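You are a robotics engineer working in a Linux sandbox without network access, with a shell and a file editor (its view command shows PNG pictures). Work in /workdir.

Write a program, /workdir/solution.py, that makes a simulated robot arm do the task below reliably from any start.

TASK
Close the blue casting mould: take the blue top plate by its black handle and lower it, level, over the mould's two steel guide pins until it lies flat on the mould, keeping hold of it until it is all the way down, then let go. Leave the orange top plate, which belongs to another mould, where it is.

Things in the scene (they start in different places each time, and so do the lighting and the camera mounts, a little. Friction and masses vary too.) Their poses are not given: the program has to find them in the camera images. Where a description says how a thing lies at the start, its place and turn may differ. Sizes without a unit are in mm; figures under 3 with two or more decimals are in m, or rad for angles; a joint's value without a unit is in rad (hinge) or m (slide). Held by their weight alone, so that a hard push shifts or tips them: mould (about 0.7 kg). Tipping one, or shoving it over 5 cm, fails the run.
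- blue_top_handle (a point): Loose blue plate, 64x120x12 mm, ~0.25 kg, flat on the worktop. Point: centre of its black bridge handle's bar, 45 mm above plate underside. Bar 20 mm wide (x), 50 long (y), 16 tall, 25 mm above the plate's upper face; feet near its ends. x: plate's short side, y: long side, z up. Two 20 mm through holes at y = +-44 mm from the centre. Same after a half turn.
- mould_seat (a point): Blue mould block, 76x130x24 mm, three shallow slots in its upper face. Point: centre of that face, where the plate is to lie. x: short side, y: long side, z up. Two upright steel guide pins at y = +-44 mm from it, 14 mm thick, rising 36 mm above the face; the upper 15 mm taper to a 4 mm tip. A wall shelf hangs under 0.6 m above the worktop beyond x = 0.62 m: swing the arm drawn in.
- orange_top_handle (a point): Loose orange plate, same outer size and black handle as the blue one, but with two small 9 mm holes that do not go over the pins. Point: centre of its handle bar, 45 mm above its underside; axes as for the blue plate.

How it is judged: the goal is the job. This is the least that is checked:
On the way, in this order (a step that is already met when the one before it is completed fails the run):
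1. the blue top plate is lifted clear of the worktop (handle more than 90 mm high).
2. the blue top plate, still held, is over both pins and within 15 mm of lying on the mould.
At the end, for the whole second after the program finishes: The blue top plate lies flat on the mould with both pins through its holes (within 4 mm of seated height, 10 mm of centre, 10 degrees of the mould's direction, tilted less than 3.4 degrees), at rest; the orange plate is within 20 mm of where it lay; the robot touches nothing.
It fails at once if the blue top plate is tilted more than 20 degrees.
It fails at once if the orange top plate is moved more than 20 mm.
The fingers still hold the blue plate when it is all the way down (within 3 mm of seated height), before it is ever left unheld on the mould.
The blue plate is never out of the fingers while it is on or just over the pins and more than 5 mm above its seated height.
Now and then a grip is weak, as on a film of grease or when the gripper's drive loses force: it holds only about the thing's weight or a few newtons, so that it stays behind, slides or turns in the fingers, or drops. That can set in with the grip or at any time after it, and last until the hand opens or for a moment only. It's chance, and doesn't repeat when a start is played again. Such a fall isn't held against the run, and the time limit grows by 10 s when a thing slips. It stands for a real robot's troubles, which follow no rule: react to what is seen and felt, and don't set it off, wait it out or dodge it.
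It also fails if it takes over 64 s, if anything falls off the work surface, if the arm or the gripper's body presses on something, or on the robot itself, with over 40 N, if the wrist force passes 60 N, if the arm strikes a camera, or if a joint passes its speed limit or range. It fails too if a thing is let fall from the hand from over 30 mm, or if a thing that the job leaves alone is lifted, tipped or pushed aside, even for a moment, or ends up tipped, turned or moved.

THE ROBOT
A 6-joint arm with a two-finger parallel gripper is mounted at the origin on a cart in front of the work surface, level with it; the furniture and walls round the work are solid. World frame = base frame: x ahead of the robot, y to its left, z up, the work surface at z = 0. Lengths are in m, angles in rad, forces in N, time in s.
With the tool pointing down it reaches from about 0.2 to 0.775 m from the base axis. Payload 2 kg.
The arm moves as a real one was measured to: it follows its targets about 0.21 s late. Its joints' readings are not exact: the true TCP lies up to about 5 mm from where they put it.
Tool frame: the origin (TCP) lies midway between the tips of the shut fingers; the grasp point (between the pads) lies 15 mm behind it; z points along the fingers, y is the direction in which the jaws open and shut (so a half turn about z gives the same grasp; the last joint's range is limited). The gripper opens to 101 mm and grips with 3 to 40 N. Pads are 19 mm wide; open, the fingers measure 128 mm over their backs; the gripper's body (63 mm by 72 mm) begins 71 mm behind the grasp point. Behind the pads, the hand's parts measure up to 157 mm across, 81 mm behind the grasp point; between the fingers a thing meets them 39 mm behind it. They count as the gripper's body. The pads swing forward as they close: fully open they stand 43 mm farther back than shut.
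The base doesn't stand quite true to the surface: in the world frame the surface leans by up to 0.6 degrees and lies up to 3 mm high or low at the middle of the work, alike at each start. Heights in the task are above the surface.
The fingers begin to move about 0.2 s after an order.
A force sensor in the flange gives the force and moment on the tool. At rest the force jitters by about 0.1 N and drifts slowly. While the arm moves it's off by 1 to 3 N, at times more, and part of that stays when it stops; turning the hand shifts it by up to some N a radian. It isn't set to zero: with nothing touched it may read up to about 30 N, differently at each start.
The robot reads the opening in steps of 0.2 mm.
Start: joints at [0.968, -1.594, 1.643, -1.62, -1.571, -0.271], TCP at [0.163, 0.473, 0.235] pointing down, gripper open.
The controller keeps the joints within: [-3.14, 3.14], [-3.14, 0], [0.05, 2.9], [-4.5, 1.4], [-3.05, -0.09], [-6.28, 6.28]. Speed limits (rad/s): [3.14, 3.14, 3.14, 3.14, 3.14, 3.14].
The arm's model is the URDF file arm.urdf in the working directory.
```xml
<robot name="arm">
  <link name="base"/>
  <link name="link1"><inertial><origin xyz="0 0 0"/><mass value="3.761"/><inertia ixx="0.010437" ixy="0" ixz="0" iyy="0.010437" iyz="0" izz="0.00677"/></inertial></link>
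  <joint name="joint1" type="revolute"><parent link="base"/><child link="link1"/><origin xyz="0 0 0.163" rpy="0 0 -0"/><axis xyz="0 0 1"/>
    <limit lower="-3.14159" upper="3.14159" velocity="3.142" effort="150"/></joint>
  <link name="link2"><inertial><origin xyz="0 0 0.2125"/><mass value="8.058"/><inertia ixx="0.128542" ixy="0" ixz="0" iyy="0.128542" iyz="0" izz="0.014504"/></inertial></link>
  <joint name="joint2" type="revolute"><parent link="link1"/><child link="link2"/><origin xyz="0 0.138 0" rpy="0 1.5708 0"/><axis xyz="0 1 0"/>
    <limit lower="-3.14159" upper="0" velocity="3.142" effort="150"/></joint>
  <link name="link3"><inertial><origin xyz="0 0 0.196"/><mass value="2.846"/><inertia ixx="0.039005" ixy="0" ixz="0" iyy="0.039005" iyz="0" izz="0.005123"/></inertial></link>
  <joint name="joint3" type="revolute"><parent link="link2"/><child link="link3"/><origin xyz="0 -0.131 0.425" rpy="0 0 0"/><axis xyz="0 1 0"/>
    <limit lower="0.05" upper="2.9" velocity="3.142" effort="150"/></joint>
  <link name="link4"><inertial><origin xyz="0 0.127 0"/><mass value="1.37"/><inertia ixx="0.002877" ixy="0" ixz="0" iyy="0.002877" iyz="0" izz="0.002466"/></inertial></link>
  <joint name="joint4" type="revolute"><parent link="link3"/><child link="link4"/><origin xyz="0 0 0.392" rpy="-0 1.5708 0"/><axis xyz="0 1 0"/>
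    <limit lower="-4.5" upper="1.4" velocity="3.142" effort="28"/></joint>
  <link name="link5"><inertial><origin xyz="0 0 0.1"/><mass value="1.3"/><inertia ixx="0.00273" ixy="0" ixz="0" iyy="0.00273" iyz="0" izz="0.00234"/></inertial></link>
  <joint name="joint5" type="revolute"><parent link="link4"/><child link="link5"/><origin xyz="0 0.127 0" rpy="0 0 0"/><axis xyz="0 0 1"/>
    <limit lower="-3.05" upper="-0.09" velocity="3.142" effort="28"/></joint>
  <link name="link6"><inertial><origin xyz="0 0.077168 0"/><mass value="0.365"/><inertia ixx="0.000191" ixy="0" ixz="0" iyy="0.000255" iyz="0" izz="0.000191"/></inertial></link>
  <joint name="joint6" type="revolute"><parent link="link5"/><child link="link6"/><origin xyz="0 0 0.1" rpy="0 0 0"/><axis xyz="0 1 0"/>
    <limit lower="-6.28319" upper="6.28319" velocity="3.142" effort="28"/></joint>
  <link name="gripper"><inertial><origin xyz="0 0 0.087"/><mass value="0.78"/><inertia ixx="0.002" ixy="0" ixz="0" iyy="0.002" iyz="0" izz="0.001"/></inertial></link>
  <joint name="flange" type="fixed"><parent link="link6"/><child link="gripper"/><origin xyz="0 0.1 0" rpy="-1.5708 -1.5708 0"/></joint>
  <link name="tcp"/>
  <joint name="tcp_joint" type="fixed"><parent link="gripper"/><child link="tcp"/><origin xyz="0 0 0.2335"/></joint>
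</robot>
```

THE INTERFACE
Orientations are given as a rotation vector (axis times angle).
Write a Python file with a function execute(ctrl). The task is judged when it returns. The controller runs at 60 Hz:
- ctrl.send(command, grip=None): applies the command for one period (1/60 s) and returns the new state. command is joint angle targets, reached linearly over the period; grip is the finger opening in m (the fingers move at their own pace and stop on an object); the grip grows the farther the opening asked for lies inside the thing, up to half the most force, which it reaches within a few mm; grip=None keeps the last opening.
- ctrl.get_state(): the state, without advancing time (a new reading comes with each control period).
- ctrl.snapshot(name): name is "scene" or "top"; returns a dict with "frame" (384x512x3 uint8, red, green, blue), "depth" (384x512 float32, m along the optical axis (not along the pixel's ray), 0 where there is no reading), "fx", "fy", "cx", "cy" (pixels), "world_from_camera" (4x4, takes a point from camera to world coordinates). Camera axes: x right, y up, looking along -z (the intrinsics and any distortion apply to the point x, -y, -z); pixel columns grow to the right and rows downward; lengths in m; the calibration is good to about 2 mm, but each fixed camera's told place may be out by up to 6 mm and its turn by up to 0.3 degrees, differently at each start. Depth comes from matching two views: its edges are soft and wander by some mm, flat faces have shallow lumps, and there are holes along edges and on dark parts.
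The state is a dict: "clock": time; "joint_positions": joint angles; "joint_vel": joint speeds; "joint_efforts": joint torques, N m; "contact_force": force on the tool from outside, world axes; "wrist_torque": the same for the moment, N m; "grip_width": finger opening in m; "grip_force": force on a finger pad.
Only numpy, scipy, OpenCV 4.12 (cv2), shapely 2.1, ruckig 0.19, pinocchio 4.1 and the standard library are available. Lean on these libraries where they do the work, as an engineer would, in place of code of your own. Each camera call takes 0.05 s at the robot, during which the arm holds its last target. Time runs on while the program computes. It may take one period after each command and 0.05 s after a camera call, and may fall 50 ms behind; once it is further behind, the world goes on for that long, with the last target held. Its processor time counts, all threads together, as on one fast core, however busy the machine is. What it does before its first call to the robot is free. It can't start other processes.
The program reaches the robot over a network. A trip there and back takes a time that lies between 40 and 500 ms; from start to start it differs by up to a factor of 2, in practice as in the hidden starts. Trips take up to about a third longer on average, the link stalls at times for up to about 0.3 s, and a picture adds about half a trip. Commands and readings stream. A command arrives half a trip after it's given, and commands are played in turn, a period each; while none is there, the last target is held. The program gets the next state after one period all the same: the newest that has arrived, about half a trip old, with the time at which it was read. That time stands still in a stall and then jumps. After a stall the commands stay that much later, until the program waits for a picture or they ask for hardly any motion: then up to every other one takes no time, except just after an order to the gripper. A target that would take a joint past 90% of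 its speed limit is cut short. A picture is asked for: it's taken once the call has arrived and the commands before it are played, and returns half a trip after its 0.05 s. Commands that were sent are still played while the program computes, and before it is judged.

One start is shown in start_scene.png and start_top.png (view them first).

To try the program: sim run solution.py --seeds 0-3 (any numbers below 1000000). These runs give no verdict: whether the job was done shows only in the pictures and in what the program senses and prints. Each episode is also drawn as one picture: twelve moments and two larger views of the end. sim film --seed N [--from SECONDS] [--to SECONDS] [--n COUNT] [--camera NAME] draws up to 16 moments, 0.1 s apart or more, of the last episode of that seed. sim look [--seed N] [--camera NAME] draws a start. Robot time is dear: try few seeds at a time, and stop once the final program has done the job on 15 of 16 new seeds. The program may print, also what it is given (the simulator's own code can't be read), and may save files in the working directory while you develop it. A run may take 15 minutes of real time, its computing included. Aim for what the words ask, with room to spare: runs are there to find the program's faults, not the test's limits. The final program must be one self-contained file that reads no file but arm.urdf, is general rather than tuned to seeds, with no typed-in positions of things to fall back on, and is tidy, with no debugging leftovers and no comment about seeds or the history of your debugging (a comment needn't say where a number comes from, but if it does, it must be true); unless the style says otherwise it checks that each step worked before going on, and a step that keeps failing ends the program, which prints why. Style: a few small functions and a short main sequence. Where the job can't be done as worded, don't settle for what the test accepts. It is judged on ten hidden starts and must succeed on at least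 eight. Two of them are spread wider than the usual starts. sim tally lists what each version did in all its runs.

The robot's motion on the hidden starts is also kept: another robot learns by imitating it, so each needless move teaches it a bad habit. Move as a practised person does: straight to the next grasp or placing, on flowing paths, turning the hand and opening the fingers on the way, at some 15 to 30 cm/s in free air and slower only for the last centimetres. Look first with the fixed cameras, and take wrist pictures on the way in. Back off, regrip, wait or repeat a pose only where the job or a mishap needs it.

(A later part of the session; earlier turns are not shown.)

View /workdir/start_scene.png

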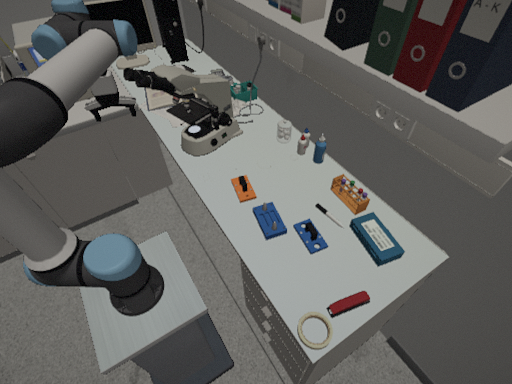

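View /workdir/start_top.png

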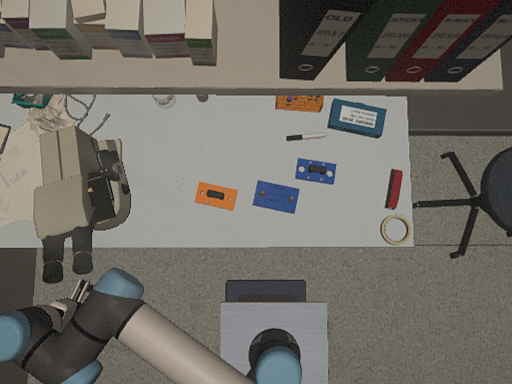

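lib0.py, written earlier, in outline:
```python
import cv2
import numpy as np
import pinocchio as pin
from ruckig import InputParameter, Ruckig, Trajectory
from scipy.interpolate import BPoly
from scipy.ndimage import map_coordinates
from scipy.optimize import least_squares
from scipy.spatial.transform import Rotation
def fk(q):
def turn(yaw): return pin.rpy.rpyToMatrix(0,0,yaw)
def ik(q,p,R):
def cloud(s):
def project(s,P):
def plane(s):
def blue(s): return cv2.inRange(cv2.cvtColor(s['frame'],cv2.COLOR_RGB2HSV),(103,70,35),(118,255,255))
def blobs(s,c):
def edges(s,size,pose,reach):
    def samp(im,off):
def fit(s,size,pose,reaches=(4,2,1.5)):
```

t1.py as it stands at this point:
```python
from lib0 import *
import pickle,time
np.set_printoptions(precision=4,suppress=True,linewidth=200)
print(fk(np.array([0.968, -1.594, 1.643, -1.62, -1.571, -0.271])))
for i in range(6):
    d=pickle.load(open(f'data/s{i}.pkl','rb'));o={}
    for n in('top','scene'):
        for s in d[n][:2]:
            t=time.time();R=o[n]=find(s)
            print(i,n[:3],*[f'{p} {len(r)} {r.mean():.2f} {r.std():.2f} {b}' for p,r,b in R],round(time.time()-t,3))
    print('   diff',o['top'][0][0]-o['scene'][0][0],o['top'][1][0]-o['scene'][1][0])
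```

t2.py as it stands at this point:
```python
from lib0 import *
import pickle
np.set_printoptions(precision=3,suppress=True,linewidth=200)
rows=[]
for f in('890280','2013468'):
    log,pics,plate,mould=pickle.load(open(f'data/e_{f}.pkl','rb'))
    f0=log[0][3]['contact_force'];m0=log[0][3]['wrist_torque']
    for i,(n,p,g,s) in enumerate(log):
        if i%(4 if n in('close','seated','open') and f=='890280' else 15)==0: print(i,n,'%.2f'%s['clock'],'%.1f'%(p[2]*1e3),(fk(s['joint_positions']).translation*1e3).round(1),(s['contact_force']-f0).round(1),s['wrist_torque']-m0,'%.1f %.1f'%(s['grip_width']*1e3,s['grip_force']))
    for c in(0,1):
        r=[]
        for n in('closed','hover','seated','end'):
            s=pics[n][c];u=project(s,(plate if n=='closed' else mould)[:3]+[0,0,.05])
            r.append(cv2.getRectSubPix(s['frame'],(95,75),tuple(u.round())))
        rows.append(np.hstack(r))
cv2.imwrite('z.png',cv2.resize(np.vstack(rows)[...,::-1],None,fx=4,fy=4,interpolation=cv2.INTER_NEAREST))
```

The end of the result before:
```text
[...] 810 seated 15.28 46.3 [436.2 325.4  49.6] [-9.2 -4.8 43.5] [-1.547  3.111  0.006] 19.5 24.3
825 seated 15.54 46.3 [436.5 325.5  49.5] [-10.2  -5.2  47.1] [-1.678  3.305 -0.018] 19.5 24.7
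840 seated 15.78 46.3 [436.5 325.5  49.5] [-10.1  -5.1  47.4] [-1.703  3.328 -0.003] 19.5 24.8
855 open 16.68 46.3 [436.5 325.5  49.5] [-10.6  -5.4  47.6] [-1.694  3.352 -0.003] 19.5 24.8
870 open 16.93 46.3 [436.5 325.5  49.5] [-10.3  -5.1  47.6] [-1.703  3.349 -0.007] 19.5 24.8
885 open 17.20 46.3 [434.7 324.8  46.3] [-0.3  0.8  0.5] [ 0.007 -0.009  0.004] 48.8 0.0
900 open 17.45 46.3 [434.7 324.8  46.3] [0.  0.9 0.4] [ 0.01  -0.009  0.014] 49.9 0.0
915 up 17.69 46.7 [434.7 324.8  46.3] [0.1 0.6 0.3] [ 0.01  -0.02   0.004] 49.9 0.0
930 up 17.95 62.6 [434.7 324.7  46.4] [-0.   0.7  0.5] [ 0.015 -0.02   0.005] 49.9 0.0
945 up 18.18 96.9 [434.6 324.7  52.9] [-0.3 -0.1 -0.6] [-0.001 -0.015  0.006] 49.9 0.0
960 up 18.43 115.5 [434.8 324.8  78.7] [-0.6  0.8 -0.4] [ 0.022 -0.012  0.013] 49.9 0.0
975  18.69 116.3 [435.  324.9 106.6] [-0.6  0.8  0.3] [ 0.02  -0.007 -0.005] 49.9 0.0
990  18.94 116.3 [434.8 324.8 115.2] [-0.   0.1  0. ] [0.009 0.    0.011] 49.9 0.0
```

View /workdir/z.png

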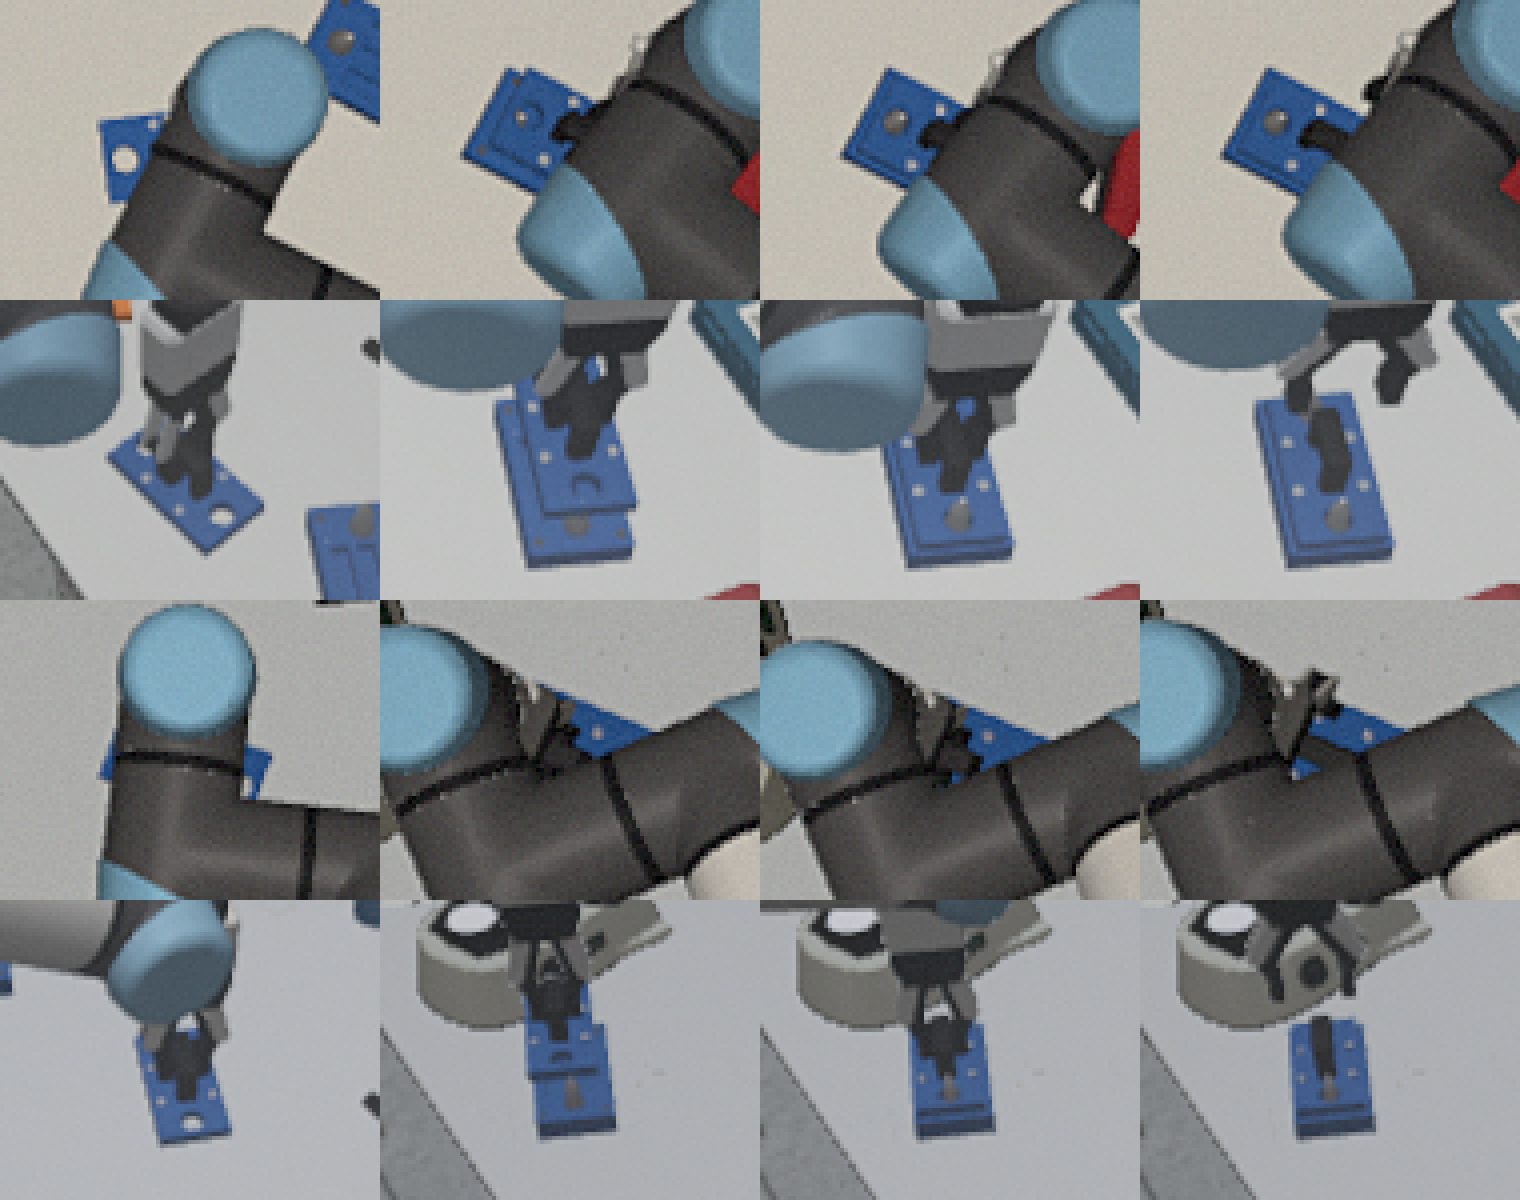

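```bash
cd /workdir; cat > solution.py <<'E'
"""Close the blue mould: lower the blue top plate over its guide pins.

A pose is [x, y, z, yaw]: the centre of a part's underside, or the TCP pointing down.
"""
from types import SimpleNamespace

import cv2
import numpy as np
import pinocchio as pin
import ruckig
from scipy.interpolate import BPoly
from scipy.optimize import least_squares

DT = 1 / 60
PLATE = np.array([0.064, 0.120, 0.012])
MOULD = np.array([0.076, 0.130, 0.024])
BAR_WIDTH = 0.020
OPENING = 0.056
GRASP_HEIGHT = 0.030     # TCP above the plate's underside, with the pads on the bar
HOVER_HEIGHT = 0.075     # plate's underside above the worktop, 15 mm over the pins
SEAT_FORCE = 6.0
TRIES = 3
DRAWN_IN = [0.17, 0.20]  # bends the first swing towards the base, clear of the bench
CELL = 0.003
SEARCH_GRID = np.dstack(np.mgrid[0.27:0.72:CELL, -0.45:0.45:CELL])
ALL_YAWS = np.radians(np.arange(-90, 90, 5))
UNIT_BOX = np.array([[x, y, z] for x in (-0.5, 0.5) for y in (-0.5, 0.5) for z in (0, 1)])
TOOL_DOWN = np.array([[0, 1, 0], [1, 0, 0], [0, 0, -1.0]])  # jaws along a part's x
UP = np.array([0, 0, 1.0, 0])


class StepFailed(Exception):
    """A step did not have its intended effect."""


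def turn(yaw):
    return pin.rpy.rpyToMatrix(0.0, 0.0, yaw)


def nearest_turn(pose, yaw):
    """The pose, or its half-turned twin, whichever is nearer to yaw."""
    return np.r_[pose[:3], yaw + (pose[3] - yaw + np.pi / 2) % np.pi - np.pi / 2]


# ---- Seeing ----

def look(ctrl, camera):
    """A picture, with its blue pixels, the worktop's plane and heights above that."""
    view = SimpleNamespace(**ctrl.snapshot(camera))
    view.axes, view.origin = view.world_from_camera[:3, :3], view.world_from_camera[:3, 3]
    depth = cv2.medianBlur(view.depth, 3)
    v, u = np.indices(depth.shape)
    rays = np.dstack([(u - view.cx) / view.fx, (view.cy - v) / view.fy, -np.ones_like(u)])
    view.points = (rays * depth[..., None]) @ view.axes.T + view.origin
    x, y, z = view.points.transpose(2, 0, 1)
    bench = view.points[(abs(x - 0.5) < 0.2) & (abs(y) < 0.38) & (abs(z) < 0.025)]
    basis = np.c_[bench[:, :2], np.ones(len(bench))]
    view.plane = np.array([0, 0, np.median(bench[:, 2])])
    for _ in range(4):
        flat = abs(basis @ view.plane - bench[:, 2]) < 0.006
        view.plane = np.linalg.lstsq(basis[flat], bench[flat, 2], rcond=None)[0]
    view.height = z - view.points[..., :2] @ view.plane[:2] - view.plane[2]
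    hsv = cv2.cvtColor(view.frame, cv2.COLOR_RGB2HSV)
    view.blue = cv2.inRange(hsv, (103, 70, 35), (118, 255, 255)) > 0
    view.grey = cv2.cvtColor(view.frame, cv2.COLOR_RGB2GRAY)
    return view


def project(view, points):
    local = (points - view.origin) @ view.axes
    return [view.cx, view.cy] + local[..., :2] / local[..., 2:] * [-view.fx, view.fy]


def sample(image, pixels):
    return cv2.remap(np.float32(image), np.float32(pixels), None, cv2.INTER_CUBIC)


def outline(view, size, pose):
    """Points along a box's silhouette (box frame) and their outward normals (image)."""
    corners = UNIT_BOX * size
    pixels = project(view, corners @ turn(pose[3]).T + pose[:3])
    hull = cv2.convexHull(np.float32(pixels), returnPoints=False).ravel()
    points, normals = [], []
    for a, b in zip(hull, np.roll(hull, -1)):
        du, dv = pixels[b] - pixels[a]
        length = np.hypot(du, dv)
        for along in np.arange(1.5, length - 1.5):
            points.append(corners[a] + along / length * (corners[b] - corners[a]))
            normals.append([dv / length, -du / length])
    return np.array(points), np.array(normals)


def refine(view, size, pose, reaches=(2.0, 1.5, 1.0)):
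    """Slide and turn a blue box until its outline lies on the picture's edges."""
    for reach in reaches:
        points, normals = outline(view, size, pose)

        def pixels(x, y, yaw):
            return project(view, points @ turn(yaw).T + [x, y, pose[2]])

        start, offsets = pixels(*pose[[0, 1, 3]]), np.linspace(-reach, reach, 41)
        out = normals[:, None]
        scan = start[:, None] + offsets[:, None] * out
        rise = sample(view.grey, scan + 0.7 * out) - sample(view.grey, scan - 0.7 * out)
        rise *= sample(view.blue, scan - 1.5 * out) > 0.5
        edge = offsets[rise.argmax(1)]
        seen = (rise.max(1) > 8) & (abs(edge) < reach)
        if seen.sum() < 15:
            raise StepFailed("too little of a blue part's outline is visible")
        fit = least_squares(lambda p: (((pixels(*p) - start) * normals).sum(1) - edge)[seen],
                            pose[[0, 1, 3]], loss="cauchy", f_scale=reach / 4, x_scale="jac")
        pose = np.insert(fit.x, 2, pose[2])
    return pose


def locate(view, size, levels=(0.0,), yaws=ALL_YAWS):
    """Pose of a level blue box whose underside is at one of these heights."""
    span = np.dstack(np.mgrid[-30:31, -30:31]) * CELL
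    worktop = SEARCH_GRID @ view.plane[:2] + view.plane[2]
    matches = []
    for level in levels:
        # Blue at the upper face's height counts for it; whatever hides it abstains.
        above = view.height - level - size[2]
        votes = np.select([above > 0.008, view.blue & (above > -0.008)], [0, 1], -1)
        votes = sample(votes, project(view, np.dstack([SEARCH_GRID, worktop + level + size[2]])))
        for yaw in yaws:
            outside = (abs(span @ turn(yaw)[:2, :2]) - size[:2] / 2).max(2)
            kernel = np.clip(-outside / CELL, -1, 1) * (outside < 0.012)
            face = np.maximum(kernel, 0)
            score = cv2.filter2D(votes, -1, kernel)
            cell = np.unravel_index(score.argmax(), score.shape)
            patch = cv2.getRectSubPix(votes, face.shape, (float(cell[1]), float(cell[0])))
            if np.average(patch, weights=face) > 0.15:
                matches.append((score[cell], *SEARCH_GRID[cell], worktop[cell] + level, yaw))
    if not matches:
        raise StepFailed(f"the blue {'plate' if size is PLATE else 'mould'} is not seen lying level")
    return refine(view, size, np.array(max(matches)[1:]))


# ---- Moving ----

class Arm:
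    """Streams TCP poses to the controller and keeps the newest state."""

    def __init__(self, ctrl):
        self.model = pin.buildModelFromUrdf("arm.urdf")
        self.data, self.tcp = self.model.createData(), self.model.getFrameId("tcp")
        self.ctrl, self.state = ctrl, ctrl.get_state()
        self.joints = np.array(self.state["joint_positions"])
        self.target = self.pose()

    def frame(self, joints):
        pin.framesForwardKinematics(self.model, self.data, joints)
        return self.data.oMf[self.tcp]

    def pose(self):
        frame = self.frame(self.state["joint_positions"])
        return np.r_[frame.translation, np.arctan2(frame.rotation[1, 1], frame.rotation[0, 1])]

    def holding(self):
        return abs(self.state["grip_width"] - BAR_WIDTH) < 0.004

    def step(self, target, grip=None):
        for _ in range(3):
            frame = self.frame(self.joints)
            error = np.r_[target[:3] - frame.translation,
                          pin.log3(turn(target[3]) @ TOOL_DOWN @ frame.rotation.T)]
            jacobian = pin.computeFrameJacobian(self.model, self.data, self.joints, self.tcp,
                                                pin.LOCAL_WORLD_ALIGNED)
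            self.joints = self.joints + np.linalg.solve(jacobian, error)
        self.target, self.state = target, self.ctrl.send(self.joints, grip)

    def move(self, points, speed, grip=None, carrying=False):
        """Follow the Bezier curve with these control points; brake if the load is lost."""
        curve = BPoly(np.array([self.target, *points])[:, None], [0, 1])
        u = np.linspace(0, 1, 400)
        arc = np.r_[0, np.linalg.norm(np.diff(curve(u), axis=0) * [1, 1, 1, 0.1], axis=1).cumsum()]
        timing, plan, now = ruckig.Ruckig(1, DT), ruckig.InputParameter(1), ruckig.OutputParameter(1)
        plan.target_position = [arc[-1]]
        plan.max_velocity, plan.max_acceleration, plan.max_jerk = [speed], [0.5], [3.0]
        result = ruckig.Result.Working
        while result == ruckig.Result.Working:
            if carrying and not self.holding():
                plan.control_interface = ruckig.ControlInterface.Velocity
            result = timing.update(plan, now)
            now.pass_to_input(plan)
            self.step(curve(np.interp(now.new_position[0], arc, u)), grip)
        if plan.control_interface == ruckig.ControlInterface.Velocity:
            raise StepFailed("the plate slipped out of the fingers")

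    def wait(self, done, failure, grip=None):
        for _ in range(round(2.0 / DT)):
            self.step(self.target, grip)
            if done():
                return
        raise StepFailed(failure)

    def look(self):
        """A scene picture, taken as soon as the arm has caught up with its target."""
        self.wait(lambda: np.linalg.norm((self.pose() - self.target)[:3]) < 0.002,
                  "the arm did not reach its target")
        return look(self.ctrl, "scene")


# ---- The job ----

def grasp(arm, plate, via):
    """Come down on the handle and close on it."""
    arm.move([*via, plate + 0.13 * UP, plate + GRASP_HEIGHT * UP], 0.30, OPENING)
    arm.wait(lambda: arm.holding() and arm.state["grip_force"] > 1,
             "the fingers did not close on the handle", grip=0.0)


def carry(arm, plate, mould):
    """Lift the plate straight off and bring it over the pins in one arc."""
    hover = nearest_turn(mould, plate[3]) + (HOVER_HEIGHT + GRASP_HEIGHT) * UP
    crest = hover + 0.035 * UP
    lifted = np.r_[plate[:2], crest[2], plate[3]]
    arm.move([lifted, lifted, crest, hover], 0.25, carrying=True)


def aim(arm, mould_seen):
    """TCP pose that seats the hovering plate; one camera sees both, so its errors cancel."""
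    view = arm.look()
    near = np.linalg.norm(view.points[..., :2] - mould_seen[:2], axis=2) < 0.075
    held = view.blue & near & (abs(view.height - HOVER_HEIGHT) < 0.03)
    held = cv2.erode(np.uint8(held), None) > 0
    if held.sum() < 20:
        raise StepFailed("the plate is not seen in the fingers")
    sag = HOVER_HEIGHT + PLATE[2] - np.median(view.height[held])
    if abs(sag) < 0.004:  # within the depth noise: the plate has not slid in the fingers
        sag = 0.0
    plate = locate(view, PLATE, [HOVER_HEIGHT - sag], [arm.target[3]])
    return arm.target + np.r_[(mould_seen - plate)[:3], 0] + MOULD[2] * UP


def lower(arm, seat):
    """Centre the plate above the pins and lower it, ever slower, until it bears."""
    start, free_force, speed = arm.target, arm.state["contact_force"][2], 0.0
    while arm.state["contact_force"][2] - free_force < SEAT_FORCE:
        gap = arm.target[2] - seat[2]
        if not arm.holding():
            raise StepFailed("the plate slipped out of the fingers over the mould")
        if gap < -0.010:
            raise StepFailed("the mould was not felt under the plate")
        speed = min(speed + 0.1 * DT, np.clip(1.8 * gap, 0.0035, 0.045))
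        z = arm.target[2] - speed * DT
        centred = min((start[2] - z) / 0.010, 1)
        arm.step(np.r_[seat[:2] + (1 - centred) ** 2 * (start - seat)[:2], z, seat[3]])
    gap = arm.pose()[2] - seat[2]
    arm.step(seat + gap * UP)
    return gap < 0.004


def seat_plate(arm, mould_seen):
    """Lower the plate until it is all the way down, and only then let go."""
    hover = arm.target
    for _ in range(TRIES):
        if lower(arm, aim(arm, mould_seen)):
            return
        print("The plate stopped short of the mould.")
        arm.move([np.r_[arm.target[:2], hover[2:]]], 0.15, carrying=True)
    raise StepFailed("the plate does not go down over the pins")


def let_go(arm):
    """Open the fingers and rise clear of the handle."""
    arm.wait(lambda: arm.state["grip_width"] > BAR_WIDTH + 0.004, "the fingers did not open", OPENING)
    if arm.target[2] < 0.12:
        arm.move([arm.target + (0.13 - arm.target[2]) * UP], 0.20)


def check_closed(view, mould_seen):
    plate = locate(view, PLATE, [MOULD[2]], [mould_seen[3]])
    if np.linalg.norm((plate - refine(view, MOULD, mould_seen))[:2]) > 0.008:
        raise StepFailed("the plate does not lie on the mould's centre")


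def close_mould(arm):
    top, scene = look(arm.ctrl, "top"), look(arm.ctrl, "scene")
    plate_seen, mould_seen = locate(scene, PLATE), locate(scene, MOULD)
    plate = (plate_seen + nearest_turn(locate(top, PLATE), plate_seen[3])) / 2
    correction = (nearest_turn(locate(top, MOULD), mould_seen[3]) - mould_seen) / 2
    plate = nearest_turn(plate, arm.target[3])
    via = [np.r_[DRAWN_IN, arm.target[2:]], plate + 0.20 * UP]
    for _ in range(TRIES):
        try:
            grasp(arm, plate, via)
            carry(arm, plate, mould_seen + correction)
            seat_plate(arm, mould_seen)
            let_go(arm)
            return check_closed(arm.look(), mould_seen)
        except StepFailed as why:
            print(f"Mishap: {why}.")
        let_go(arm)
        scene, via = arm.look(), []
        mould_seen = refine(scene, MOULD, mould_seen, (5.0, 3.0, 1.5))
        plate = nearest_turn(locate(scene, PLATE, [0.0, MOULD[2]]) + correction, arm.target[3])
    raise StepFailed(f"{TRIES} attempts failed")


def execute(ctrl):
    try:
        close_mould(Arm(ctrl))
        print("The mould is closed.")
    except StepFailed as why:
        print(f"Stopped: {why}.")
E
cat > t3.py <<'E'
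from solution import *
import pickle,time
np.set_printoptions(precision=4,suppress=True,linewidth=200)
V=lambda s:look(SimpleNamespace(snapshot=lambda n:s),'')
for i in range(6):
    d=pickle.load(open(f'data/s{i}.pkl','rb'))
    for n in('top','scene'):
        t=time.process_time();v=V(d[n][0]);t1=time.process_time();print(i,n[:3],locate(v,PLATE),locate(v,MOULD),t1-t,time.process_time()-t1)
for f in('890280','2013468'):
    log,pics,plate,mould=pickle.load(open(f'data/e_{f}.pkl','rb'))
    m=locate(V(pics['start'][1]),MOULD)
    print('grasp shift',locate(V(pics['closed'][1]),PLATE)-locate(V(pics['start'][1]),PLATE))
    arm=SimpleNamespace(look=lambda:V(pics['hover'][1]),target=mould+.105*UP)
    print('aim',aim(arm,m)-arm.target)
    v=V(pics['end'][1]);print('end',locate(v,PLATE,[0,.024])-m,refine(v,MOULD,m)-m)
E
OMP_NUM_THREADS=1 OPENBLAS_NUM_THREADS=1 python3 t3.py
```

```text
0 top [ 0.4375 -0.0691 -0.0026  0.137 ] [ 0.4977 -0.2277 -0.0019 -0.4882] 0.024896419000000003 0.16452344400000007
0 sce [ 0.4325 -0.0692  0.0003  0.1291] [ 0.4925 -0.2277  0.0004 -0.4857] 0.013626574999999974 0.16497422299999998
1 top [ 0.4128 -0.1794 -0.0022 -0.1661] [ 0.4467  0.1194 -0.0021  0.4481] 0.012597427999999966 0.16230859200000003
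1 sce [ 0.4206 -0.1865 -0.006  -0.1639] [ 0.4554  0.1153 -0.0058  0.4505] 0.010231984000000027 0.16763594400000004
2 top [ 0.5172 -0.0114  0.0033 -0.48  ] [ 0.4781  0.2842  0.0026 -0.4109] 0.012638303999999989 0.165589604
2 sce [ 0.5113 -0.0058 -0.0042 -0.4785] [ 0.4718  0.2911 -0.0041 -0.4056] 0.012060253999999881 0.16398190300000004
3 top [ 0.4366 -0.2095  0.0089 -0.2019] [ 0.4571 -0.014   0.0074  0.0838] 0.012919654999999919 0.16547584300000007
3 sce [ 0.4378 -0.2056 -0.0034 -0.2013] [ 0.4588 -0.008  -0.0046  0.0866] 0.010081615999999904 0.1656928940000002
4 top [ 0.5201  0.0641 -0.0036 -0.3909] [ 0.4355  0.3256 -0.0048 -0.4226] 0.013041673999999892 0.16486319300000019
4 sce [ 0.52    0.0612 -0.0028 -0.384 ] [ 0.4339  0.3238 -0.0044 -0.4131] 0.009949004000000095 0.1604347309999996
5 top [ 0.4126  0.209  -0.0018 -0.683 ] [ 0.5187 -0.1002 -0.0004 -0.2165] 0.015467424999999757 0.163284553
5 sce [ 0.4097  0.2068  0.0008 -0.6719] [ 0.5174 -0.1019  0.003  -0.2068] 0.01039996299999979 0.1667765830000003
grasp shift [-0.0021 -0.0001 -0.0003 -0.0039]
aim [ 0.0045  0.001  -0.051   0.    ]
end [ 0.0004 -0.0026  0.0239 -0.0028] [ 0.      0.0001  0.     -0.0019]
grasp shift [-0.0067  0.003   0.0004 -0.0028]
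aim [ 0.0051 -0.0008 -0.051   0.    ]
end [-0.0053  0.0038  0.0239 -0.001 ] [-0.0014  0.001   0.     -0.0032]
```

```bash
cd /workdir; cat > wrap.txt <<'E'


import pickle as _p, sys as _s
_execute=execute
class _C:
    def __init__(s,c): s.c=c;s.log=[];s.pics=[];s.inject=0;s.done=False
    def get_state(s): return s.c.get_state()
    def phase(s):
        f=_s._getframe()
        while f.f_code.co_name not in('grasp','carry','aim','lower','let_go','seat_plate','close_mould'): f=f.f_back
        return f.f_code.co_name
    def snapshot(s,n):
        r=s.c.snapshot(n);s.pics.append((s.phase(),n,r));return r
    def send(s,q,grip=None):
        ph=s.phase()
        #INJECT
        r=s.c.send(q,grip);s.log.append((ph,q,grip,r));return r
_lower=lower
def lower(arm,seat):
    c=arm.ctrl;n=len(c.log);t=arm.target;s0=arm.state
    print('aim',((seat-t)[:3]*1e3).round(1),'at',t.round(3))
    r=_lower(arm,seat)
    M=np.array([l[3]['wrist_torque']-s0['wrist_torque'] for l in c.log[n:-25]] or [[0,0,0]])
    print('contact gap %.1f'%((arm.target-seat)[2]*1e3),r,'side N %.1f'%(np.linalg.norm(M[:,:2],axis=1).max()/.26));return r
def execute(ctrl):
    c=_C(ctrl)
    try:_execute(c)
    finally:
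        print(' '.join('%s@%.1f'%(l[0],l[3]['clock']) for i,l in enumerate(c.log) if i==0 or c.log[i-1][0]!=l[0]))
        g=[l[3]['grip_force'] for l in c.log if l[0] in('carry','aim','lower')][10:]
        tag=int(abs(c.log[0][3]['contact_force'][0])*1e4)
        print('min grip %.1f'%min(g or [0]),'log',tag)
        _p.dump((c.log,c.pics),open(f'data/r_{tag}.pkl','wb'))
E
cat solution.py wrap.txt > dev.py; sim run dev.py --seeds 0-5
```

```text
seed 0: ran (12.98 s, 0.32 s of it while the program computed)
  peaks (forces smoothed over 0.04 s; joint_speed as a share of its limit): {'wrist_N': 11.58, 'joint_speed': 0.39}
  printed:
    aim [  4.5   0.6 -50.9] at [ 0.495 -0.228  0.104 -0.487]
    contact gap 1.0 True side N 0.2
    The mould is closed.
    grasp@0.7 carry@4.5 aim@6.3 lower@6.8 let_go@9.7 close_mould@11.1
    min grip 17.6 log 89252
seed 1: ran (13.91 s, 0.32 s of it while the program computed)
  peaks (forces smoothed over 0.04 s; joint_speed as a share of its limit): {'wrist_N': 11.05, 'joint_speed': 0.37}
  printed:
    aim [  0.8   2.1 -51. ] at [0.451 0.117 0.101 0.449]
    contact gap -0.5 True side N 0.2
    The mould is closed.
    grasp@0.7 carry@4.8 aim@7.0 lower@7.5 let_go@10.7 close_mould@12.1
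    min grip 17.6 log 26221
seed 2: ran (14.64 s, 0.32 s of it while the program computed)
  peaks (forces smoothed over 0.04 s; joint_speed as a share of its limit): {'wrist_N': 16.57, 'joint_speed': 0.28}
  printed:
    aim [  1.1   1.7 -50.9] at [ 0.475  0.288  0.104 -0.408]
    contact gap -0.3 True side N 0.2
    The mould is closed.
    grasp@0.9 carry@4.8 aim@6.9 lower@7.6 let_go@11.0 close_mould@12.5
    min grip 18.0 log 7627
seed 3: ran (13.39 s, 0.33 s of it while the program computed)
  peaks (forces smoothed over 0.04 s; joint_speed as a share of its limit): {'wrist_N': 13.32, 'joint_speed': 0.36}
  printed:
    aim [  4.2   3.4 -51.1] at [ 0.458 -0.011  0.106  0.085]
    contact gap 1.4 True side N 0.2
    The mould is closed.
    grasp@0.8 carry@5.0 aim@6.8 lower@7.3 let_go@10.1 close_mould@11.4
    min grip 17.6 log 80154
seed 4: ran (13.79 s, 0.31 s of it while the program computed)
  peaks (forces smoothed over 0.04 s; joint_speed as a share of its limit): {'wrist_N': 11.23, 'joint_speed': 0.27}
  printed:
    aim [  4.6  -2.1 -43.4] at [ 0.435  0.325  0.1   -0.418]
    contact gap -0.3 True side N 0.1
    The mould is closed.
    grasp@0.8 carry@4.5 aim@6.6 lower@7.3 let_go@10.4 close_mould@11.8
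    min grip 17.5 log 199276
seed 5: ran (13.64 s, 0.29 s of it while the program computed)
  peaks (forces smoothed over 0.04 s; joint_speed as a share of its limit): {'wrist_N': 11.67, 'joint_speed': 0.27}
  printed:
    aim [  5.5  -3.5 -51. ] at [ 0.518 -0.101  0.106 -0.212]
    contact gap 0.4 True side N 0.2
    The mould is closed.
    grasp@1.0 carry@4.2 aim@6.5 lower@7.2 let_go@10.2 close_mould@11.6
    min grip 17.6 log 36308
seed 0 drawn, picture: /workdir/pics/film_14_0.png
seed 1 drawn, picture: /workdir/pics/film_14_1.png
seed 2 drawn, picture: /workdir/pics/film_14_2.png
seed 3 drawn, picture: /workdir/pics/film_14_3.png
seed 4 drawn, picture: /workdir/pics/film_14_4.png
seed 5 drawn, picture: /workdir/pics/film_14_5.png
6 run
```

```bash
cd /workdir; cat > lg.py <<'E'
from lib0 import fk
import numpy as np,pickle,sys
np.set_printoptions(precision=2,suppress=True,linewidth=200)
log,pics=pickle.load(open(f'data/r_{sys.argv[1]}.pkl','rb'));a,b,k=map(float,sys.argv[2:5])
s0=log[0][3]
for i,(n,q,g,s) in enumerate(log):
    if a<s['clock']<b and i%k==0: print(n,'%.2f'%s['clock'],(fk(q).translation*1e3).round(1),(fk(s['joint_positions']).translation*1e3).round(1),(s['contact_force']-s0['contact_force']).round(1),s['wrist_torque']-s0['wrist_torque'],'%.1f %.1f'%(s['grip_width']*1e3,s['grip_force']))
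E
python3 lg.py 199276 4 7.3 5
cat > t4.py <<'E'
from solution import *
import pickle,glob,os
np.set_printoptions(precision=1,suppress=True,linewidth=200)
V=lambda s:look(SimpleNamespace(snapshot=lambda n:s),'')
for f in sorted(glob.glob('data/r_*'),key=os.path.getmtime):
    log,pics=pickle.load(open(f,'rb'))
    if len(pics)!=4: continue
    m=locate(V(pics[1][2]),MOULD);view=V(pics[2][2])
    near = np.linalg.norm(view.points[..., :2] - m[:2], axis=2) < 0.075
    held = cv2.erode(np.uint8(view.blue & near & (abs(view.height - HOVER_HEIGHT) < 0.03)), None) > 0
    L=(view.points[held]-m[:3])@turn(m[3]);c=np.polyfit(L[:,1],view.height[held],1)
    v=V(pics[3][2])
    print(f,held.sum(),'sag %.1f tilt %.1f'%(87-1e3*np.median(view.height[held]),np.degrees(c[0])),'end',(locate(v,PLATE,[.024],[m[3]])-m)*1e3,(refine(v,MOULD,m)-m)*1e3,(locate(v,PLATE,[0,.024])-m)*1e3,(refine(v,MOULD,m,(5,3,1.5))-m)*1e3)
E
python3 t4.py
```

View /workdir/pics/film_14_4.png

```text
grasp 4.17 [520.   62.7  26.8] [519.9  62.7  29.2] [-0.4 -0.3  0.2] [-0.02 -0.01 -0.01] 56.0 0.0
grasp 4.26 [520.   62.7  26.8] [520.   62.7  27.9] [ 0.   0.2 -0.3] [-0.02 -0.04  0.01] 53.9 0.0
grasp 4.35 [520.   62.7  26.8] [520.   62.7  27.2] [-0.1  0.  -0.1] [-0.02 -0.04 -0.  ] 42.6 0.0
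grasp 4.42 [520.   62.7  26.8] [520.2  62.6  27.1] [ 1.9 -0.7  2. ] [-0.22 -0.48 -0.  ] 33.1 0.4
grasp 4.50 [520.   62.7  26.8] [520.3  62.6  27.1] [ 1.5 -0.2  1.2] [-0.18 -0.43  0.01] 23.5 0.6
carry 4.58 [520.   62.7  26.8] [520.4  62.6  27.2] [-0.8  0.1  4.9] [-0.14  0.08 -0.01] 19.5 18.5
carry 4.68 [520.   62.7  28. ] [520.4  62.6  27.2] [-0.8  0.1  5.1] [-0.07  0.2  -0.01] 19.5 18.6
carry 4.77 [520.   62.7  31.8] [520.4  62.6  27.2] [-1.1  0.3  5.8] [-0.08  0.21 -0.01] 19.5 18.6
carry 4.85 [520.   62.7  39.1] [520.4  62.6  27.2] [-1.   0.3  5.7] [-0.08  0.21 -0.01] 19.5 18.6
carry 4.93 [520.   62.9  49.9] [520.3  62.6  27.2] [1.2 0.3 1.3] [-0.12 -0.48  0.  ] 19.5 18.1
carry 5.01 [519.7  63.6  64.1] [519.9  62.7  27.5] [-0.3  0.9 -3.6] [-0.01 -0.01  0.  ] 19.5 17.8
carry 5.09 [518.8  66.5  81.4] [519.7  62.7  29.5] [-0.4  1.1 -4. ] [-0.01 -0.03 -0.01] 19.5 17.8
carry 5.17 [516.1  74.8  99.4] [519.7  62.7  33.5] [ 0.4  0.4 -4.5] [ 0.01 -0.04  0.01] 19.5 17.8
carry 5.27 [511.2  89.9 112.5] [519.7  62.9  42.7] [ 0.5 -0.1 -4.1] [-0.02 -0.05 -0.  ] 19.5 17.8
carry 5.35 [505.2 108.3 120.1] [519.6  63.4  53.8] [-0.7 -0.4 -4.7] [-0.07 -0.05 -0.  ] 19.5 17.8
carry 5.42 [498.9 127.7 124.3] [519.3  65.1  66.5] [-0.3 -0.5 -4.3] [-0.14 -0.08  0.01] 19.5 17.8
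carry 5.50 [492.4 147.4 126.7] [518.2  69.4  80.6] [ 0.4 -1.1 -3.5] [-0.21 -0.1  -0.  ] 19.5 17.8
carry 5.59 [486.  167.2 127.8] [515.1  79.9  96.8] [ 1.  -0.2 -2.5] [-0.19 -0.1  -0.  ] 19.5 17.8
carry 5.67 [479.5 187.  128.1] [510.6  93.9 108.2] [ 0.7 -1.1 -1.8] [-0.14 -0.07  0.  ] 19.5 17.8
carry 5.77 [473.1 206.8 127.7] [504.6 112.4 116.9] [ 0.3 -0.8 -2.2] [-0.08 -0.06 -0.01] 19.5 17.8
carry 5.84 [466.6 226.5 126.6] [499.3 128.9 121.4] [-0.4 -0.3 -2.7] [-0.06 -0.04  0.01] 19.5 17.8
carry 5.92 [460.2 246.3 125. ] [493.  148.  124.6] [-0.3 -1.2 -3.5] [-0.04 -0.03 -0.01] 19.5 17.8
carry 6.02 [453.8 265.9 122.7] [486.1 169.4 126.4] [ 0.4 -0.1 -2.3] [-0.02 -0.05  0.01] 19.5 17.8
carry 6.10 [447.9 284.2 119.7] [479.7 189.  126.9] [-0.2  0.5 -2.9] [-0.03 -0.03 -0.  ] 19.5 17.8
carry 6.17 [442.9 299.6 116.2] [473.9 206.7 126.7] [ 0.2  0.5 -3.9] [ 0.   -0.04 -0.  ] 19.5 17.8
carry 6.26 [439.  311.5 112.3] [467.5 226.4 125.8] [-0.5  0.2 -1.7] [ 0.05  0.03 -0.02] 19.4 17.6
carry 6.35 [436.3 319.7 108. ] [460.4 247.9 123.9] [-1.3 -0.4 -3.2] [ 0.01 -0.02 -0.01] 19.0 24.1
carry 6.42 [435.  323.8 103.7] [454.9 264.8 121.9] [-0.4  0.4 -4.3] [ 0.07 -0.01 -0.  ] 19.0 24.1
carry 6.52 [434.7 324.7 101. ] [448.7 283.5 118.6] [ 0.1  1.1 -3. ] [ 0.1   0.01 -0.01] 19.0 24.1
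carry 6.58 [434.7 324.7 100.4] [444.7 295.2 115.9] [-0.7  0.9 -3.3] [0.12 0.02 0.  ] 19.0 24.1
aim 6.68 [434.7 324.7 100.4] [440.  308.9 111.3] [-0.8  0.7 -3. ] [0.14 0.01 0.  ] 19.0 24.1
aim 6.76 [434.7 324.7 100.4] [437.6 315.8 107.7] [-0.4  1.4 -3.7] [ 0.14  0.01 -0.01] 19.0 24.1
aim 6.84 [434.7 324.7 100.4] [436.  320.3 104.3] [ 0.3  0.7 -3.5] [ 0.08 -0.01  0.01] 19.0 24.1
aim 6.93 [434.7 324.7 100.4] [435.1 322.7 102.1] [ 0.4  0.7 -3. ] [ 0.03 -0.03 -0.01] 19.0 24.1
lower 7.29 [434.8 324.6 100.3] [434.5 324.5 100.2] [ 0.3 -0.1 -2.8] [-0.01 -0.06  0.  ] 19.0 24.1
data/r_89252.pkl 320 sag 2.0 tilt 1.7 end [  0.6  -0.2  24.  -10. ] [ 0.3  0.5  0.  -1.5] [ 0.6 -0.3 24.  -9.5] [ 0.3  0.5  0.  -0.9]
data/r_80154.pkl 244 sag 2.6 tilt 3.0 end [ 0.5  0.9 24.1  3. ] [ 0.7  0.9  0.  -1.4] [ 0.5  1.  24.1  2.2] [ 0.7  0.9  0.  -1.8]
data/r_26221.pkl 197 sag 0.5 tilt 2.5 end [ 0.1  0.  24.   3.6] [0.6 1.1 0.  0.5] [ 0.1  0.  24.   4.9] [0.6 1.  0.  0.5]
data/r_7627.pkl 145 sag 2.2 tilt 5.5 end [-4.4  2.6 24.2 -0.2] [ 0.3  0.6  0.  -1.5] [-4.4  2.6 24.2  0.3] [0.6 1.2 0.  1. ]
data/r_36308.pkl 284 sag 3.0 tilt 2.1 end [ 0.  -0.  24.1  3.2] [0.3 0.4 0.  0.8] [ 0.  -0.1 24.1  3.3] [0.1 0.4 0.  0.5]
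data/r_199276.pkl 156 sag 7.7 tilt 4.2 end [ -4.3   1.6  24.2 -16.3] [0.4 0.8 0.  1.4] [ -4.2   1.6  24.2 -14.6] [ 0.5  1.   0.  -0.9]
```

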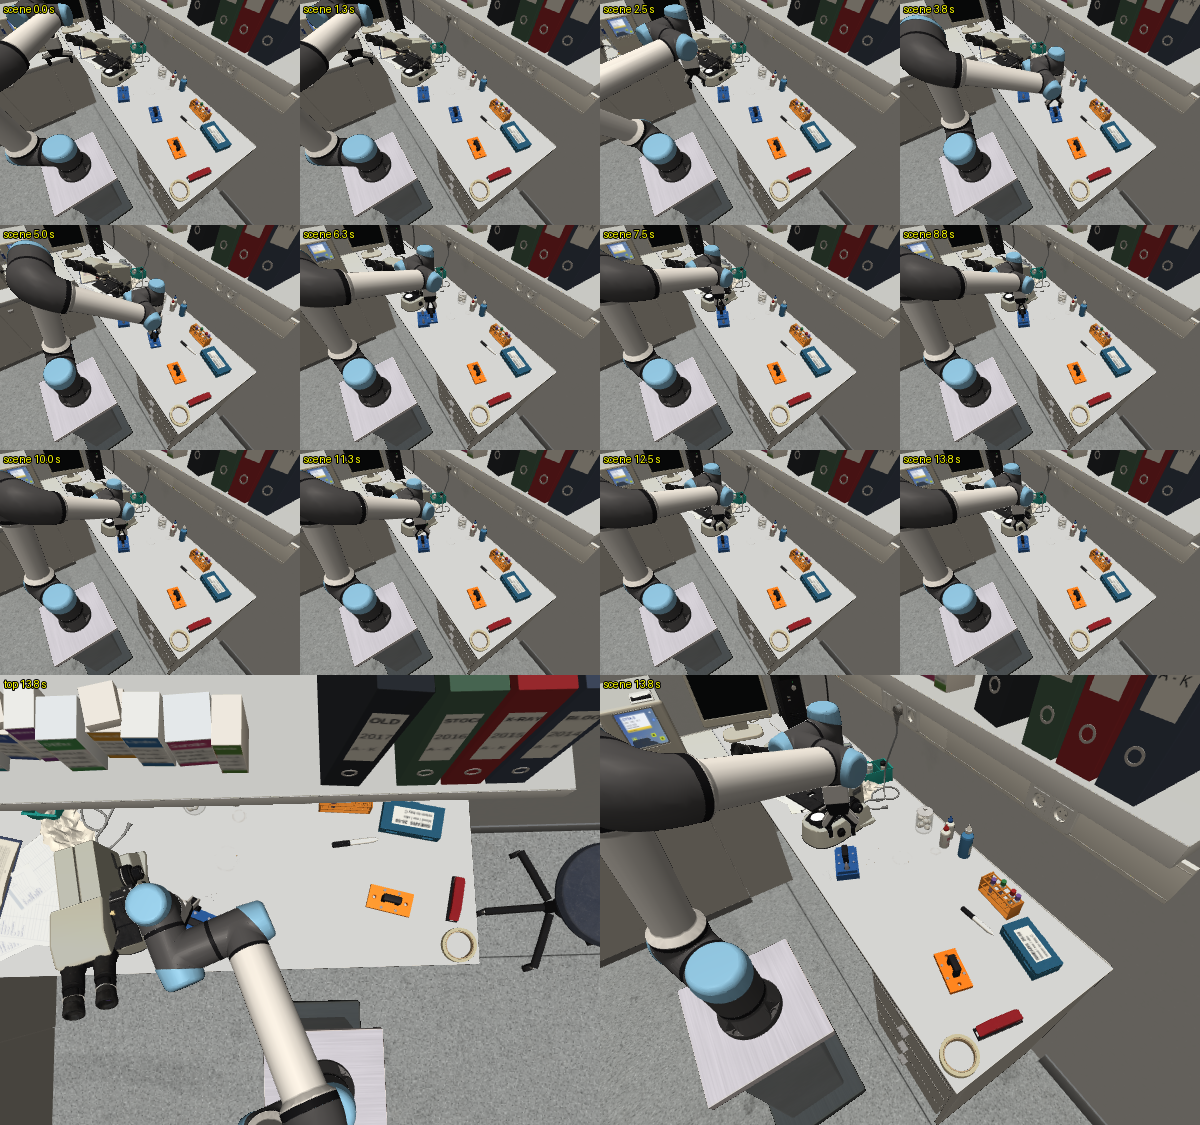

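```bash
cd /workdir; cat > t5.py <<'E'
from solution import *
import pickle,glob,os
np.set_printoptions(precision=1,suppress=True,linewidth=200)
V=lambda s:look(SimpleNamespace(snapshot=lambda n:s),'')
for f in sorted(glob.glob('data/r_*'),key=os.path.getmtime):
    log,pics=pickle.load(open(f,'rb'))
    if len(pics)!=4 or pics[2][0]!='aim': continue
    m=locate(V(pics[1][2]),MOULD);view=V(pics[2][2])
    near = np.linalg.norm(view.points[..., :2] - m[:2], axis=2) < 0.075
    held = cv2.erode(np.uint8(view.blue & near & (abs(view.height - HOVER_HEIGHT) < 0.03)), None) > 0
    print(f,held.sum(),87-1e3*np.percentile(view.height[held],[50,60,70,80]),(refine(view,MOULD,m)-m)*1e3,
      [((refine(view,MOULD,m+d,(4,2,1))-m)*1e3)[:2] for d in np.array([[0,0,0,0],[7,0,0,0],[-7,0,0,0],[0,7,0,0],[0,-7,0,0]])/1e3])
E
python3 t5.py
```

```text
data/r_89252.pkl 320 [2.  1.5 0.8 0.1] [ 0.3  0.1  0.  -2.4] [array([0.3, 0.1]), array([0.3, 0. ]), array([0.3, 0.1]), array([0.3, 0.1]), array([0.3, 0.1])]
data/r_80154.pkl 244 [2.6 1.6 1.  0.3] [ 0.7  0.4  0.  -3.2] [array([0.7, 0.4]), array([0.6, 0.4]), array([0.6, 0.3]), array([0.6, 0.3]), array([0.6, 0.4])]
data/r_26221.pkl 197 [ 0.5 -0.6 -1.  -1.7] [ 0.4  0.4  0.  -6.9] [array([0.5, 0.4]), array([0.4, 0.5]), array([0.5, 0.4]), array([0.5, 0.5]), array([0.4, 0.5])]
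data/r_7627.pkl 145 [ 2.2  1.7  0.8 -0.2] [ 0.4  0.6  0.  -2.3] [array([0.4, 0.5]), array([0.4, 0.6]), array([0.4, 0.4]), array([0.4, 0.6]), array([0.4, 0.5])]
data/r_36308.pkl 284 [3.  2.5 1.9 1.2] [ 0.5  0.2  0.  -3. ] [array([0.6, 0.2]), array([0.5, 0.3]), array([0.5, 0.2]), array([0.5, 0.3]), array([0.6, 0.3])]
data/r_199276.pkl 156 [7.7 6.8 6.  5.3] [-0.3  0.6  0.   9.2] [array([-0.2,  0.7]), array([-0.2,  0.6]), array([-0.4,  0.6]), array([-0.3,  0.5]), array([-0.3,  0.7])]
```

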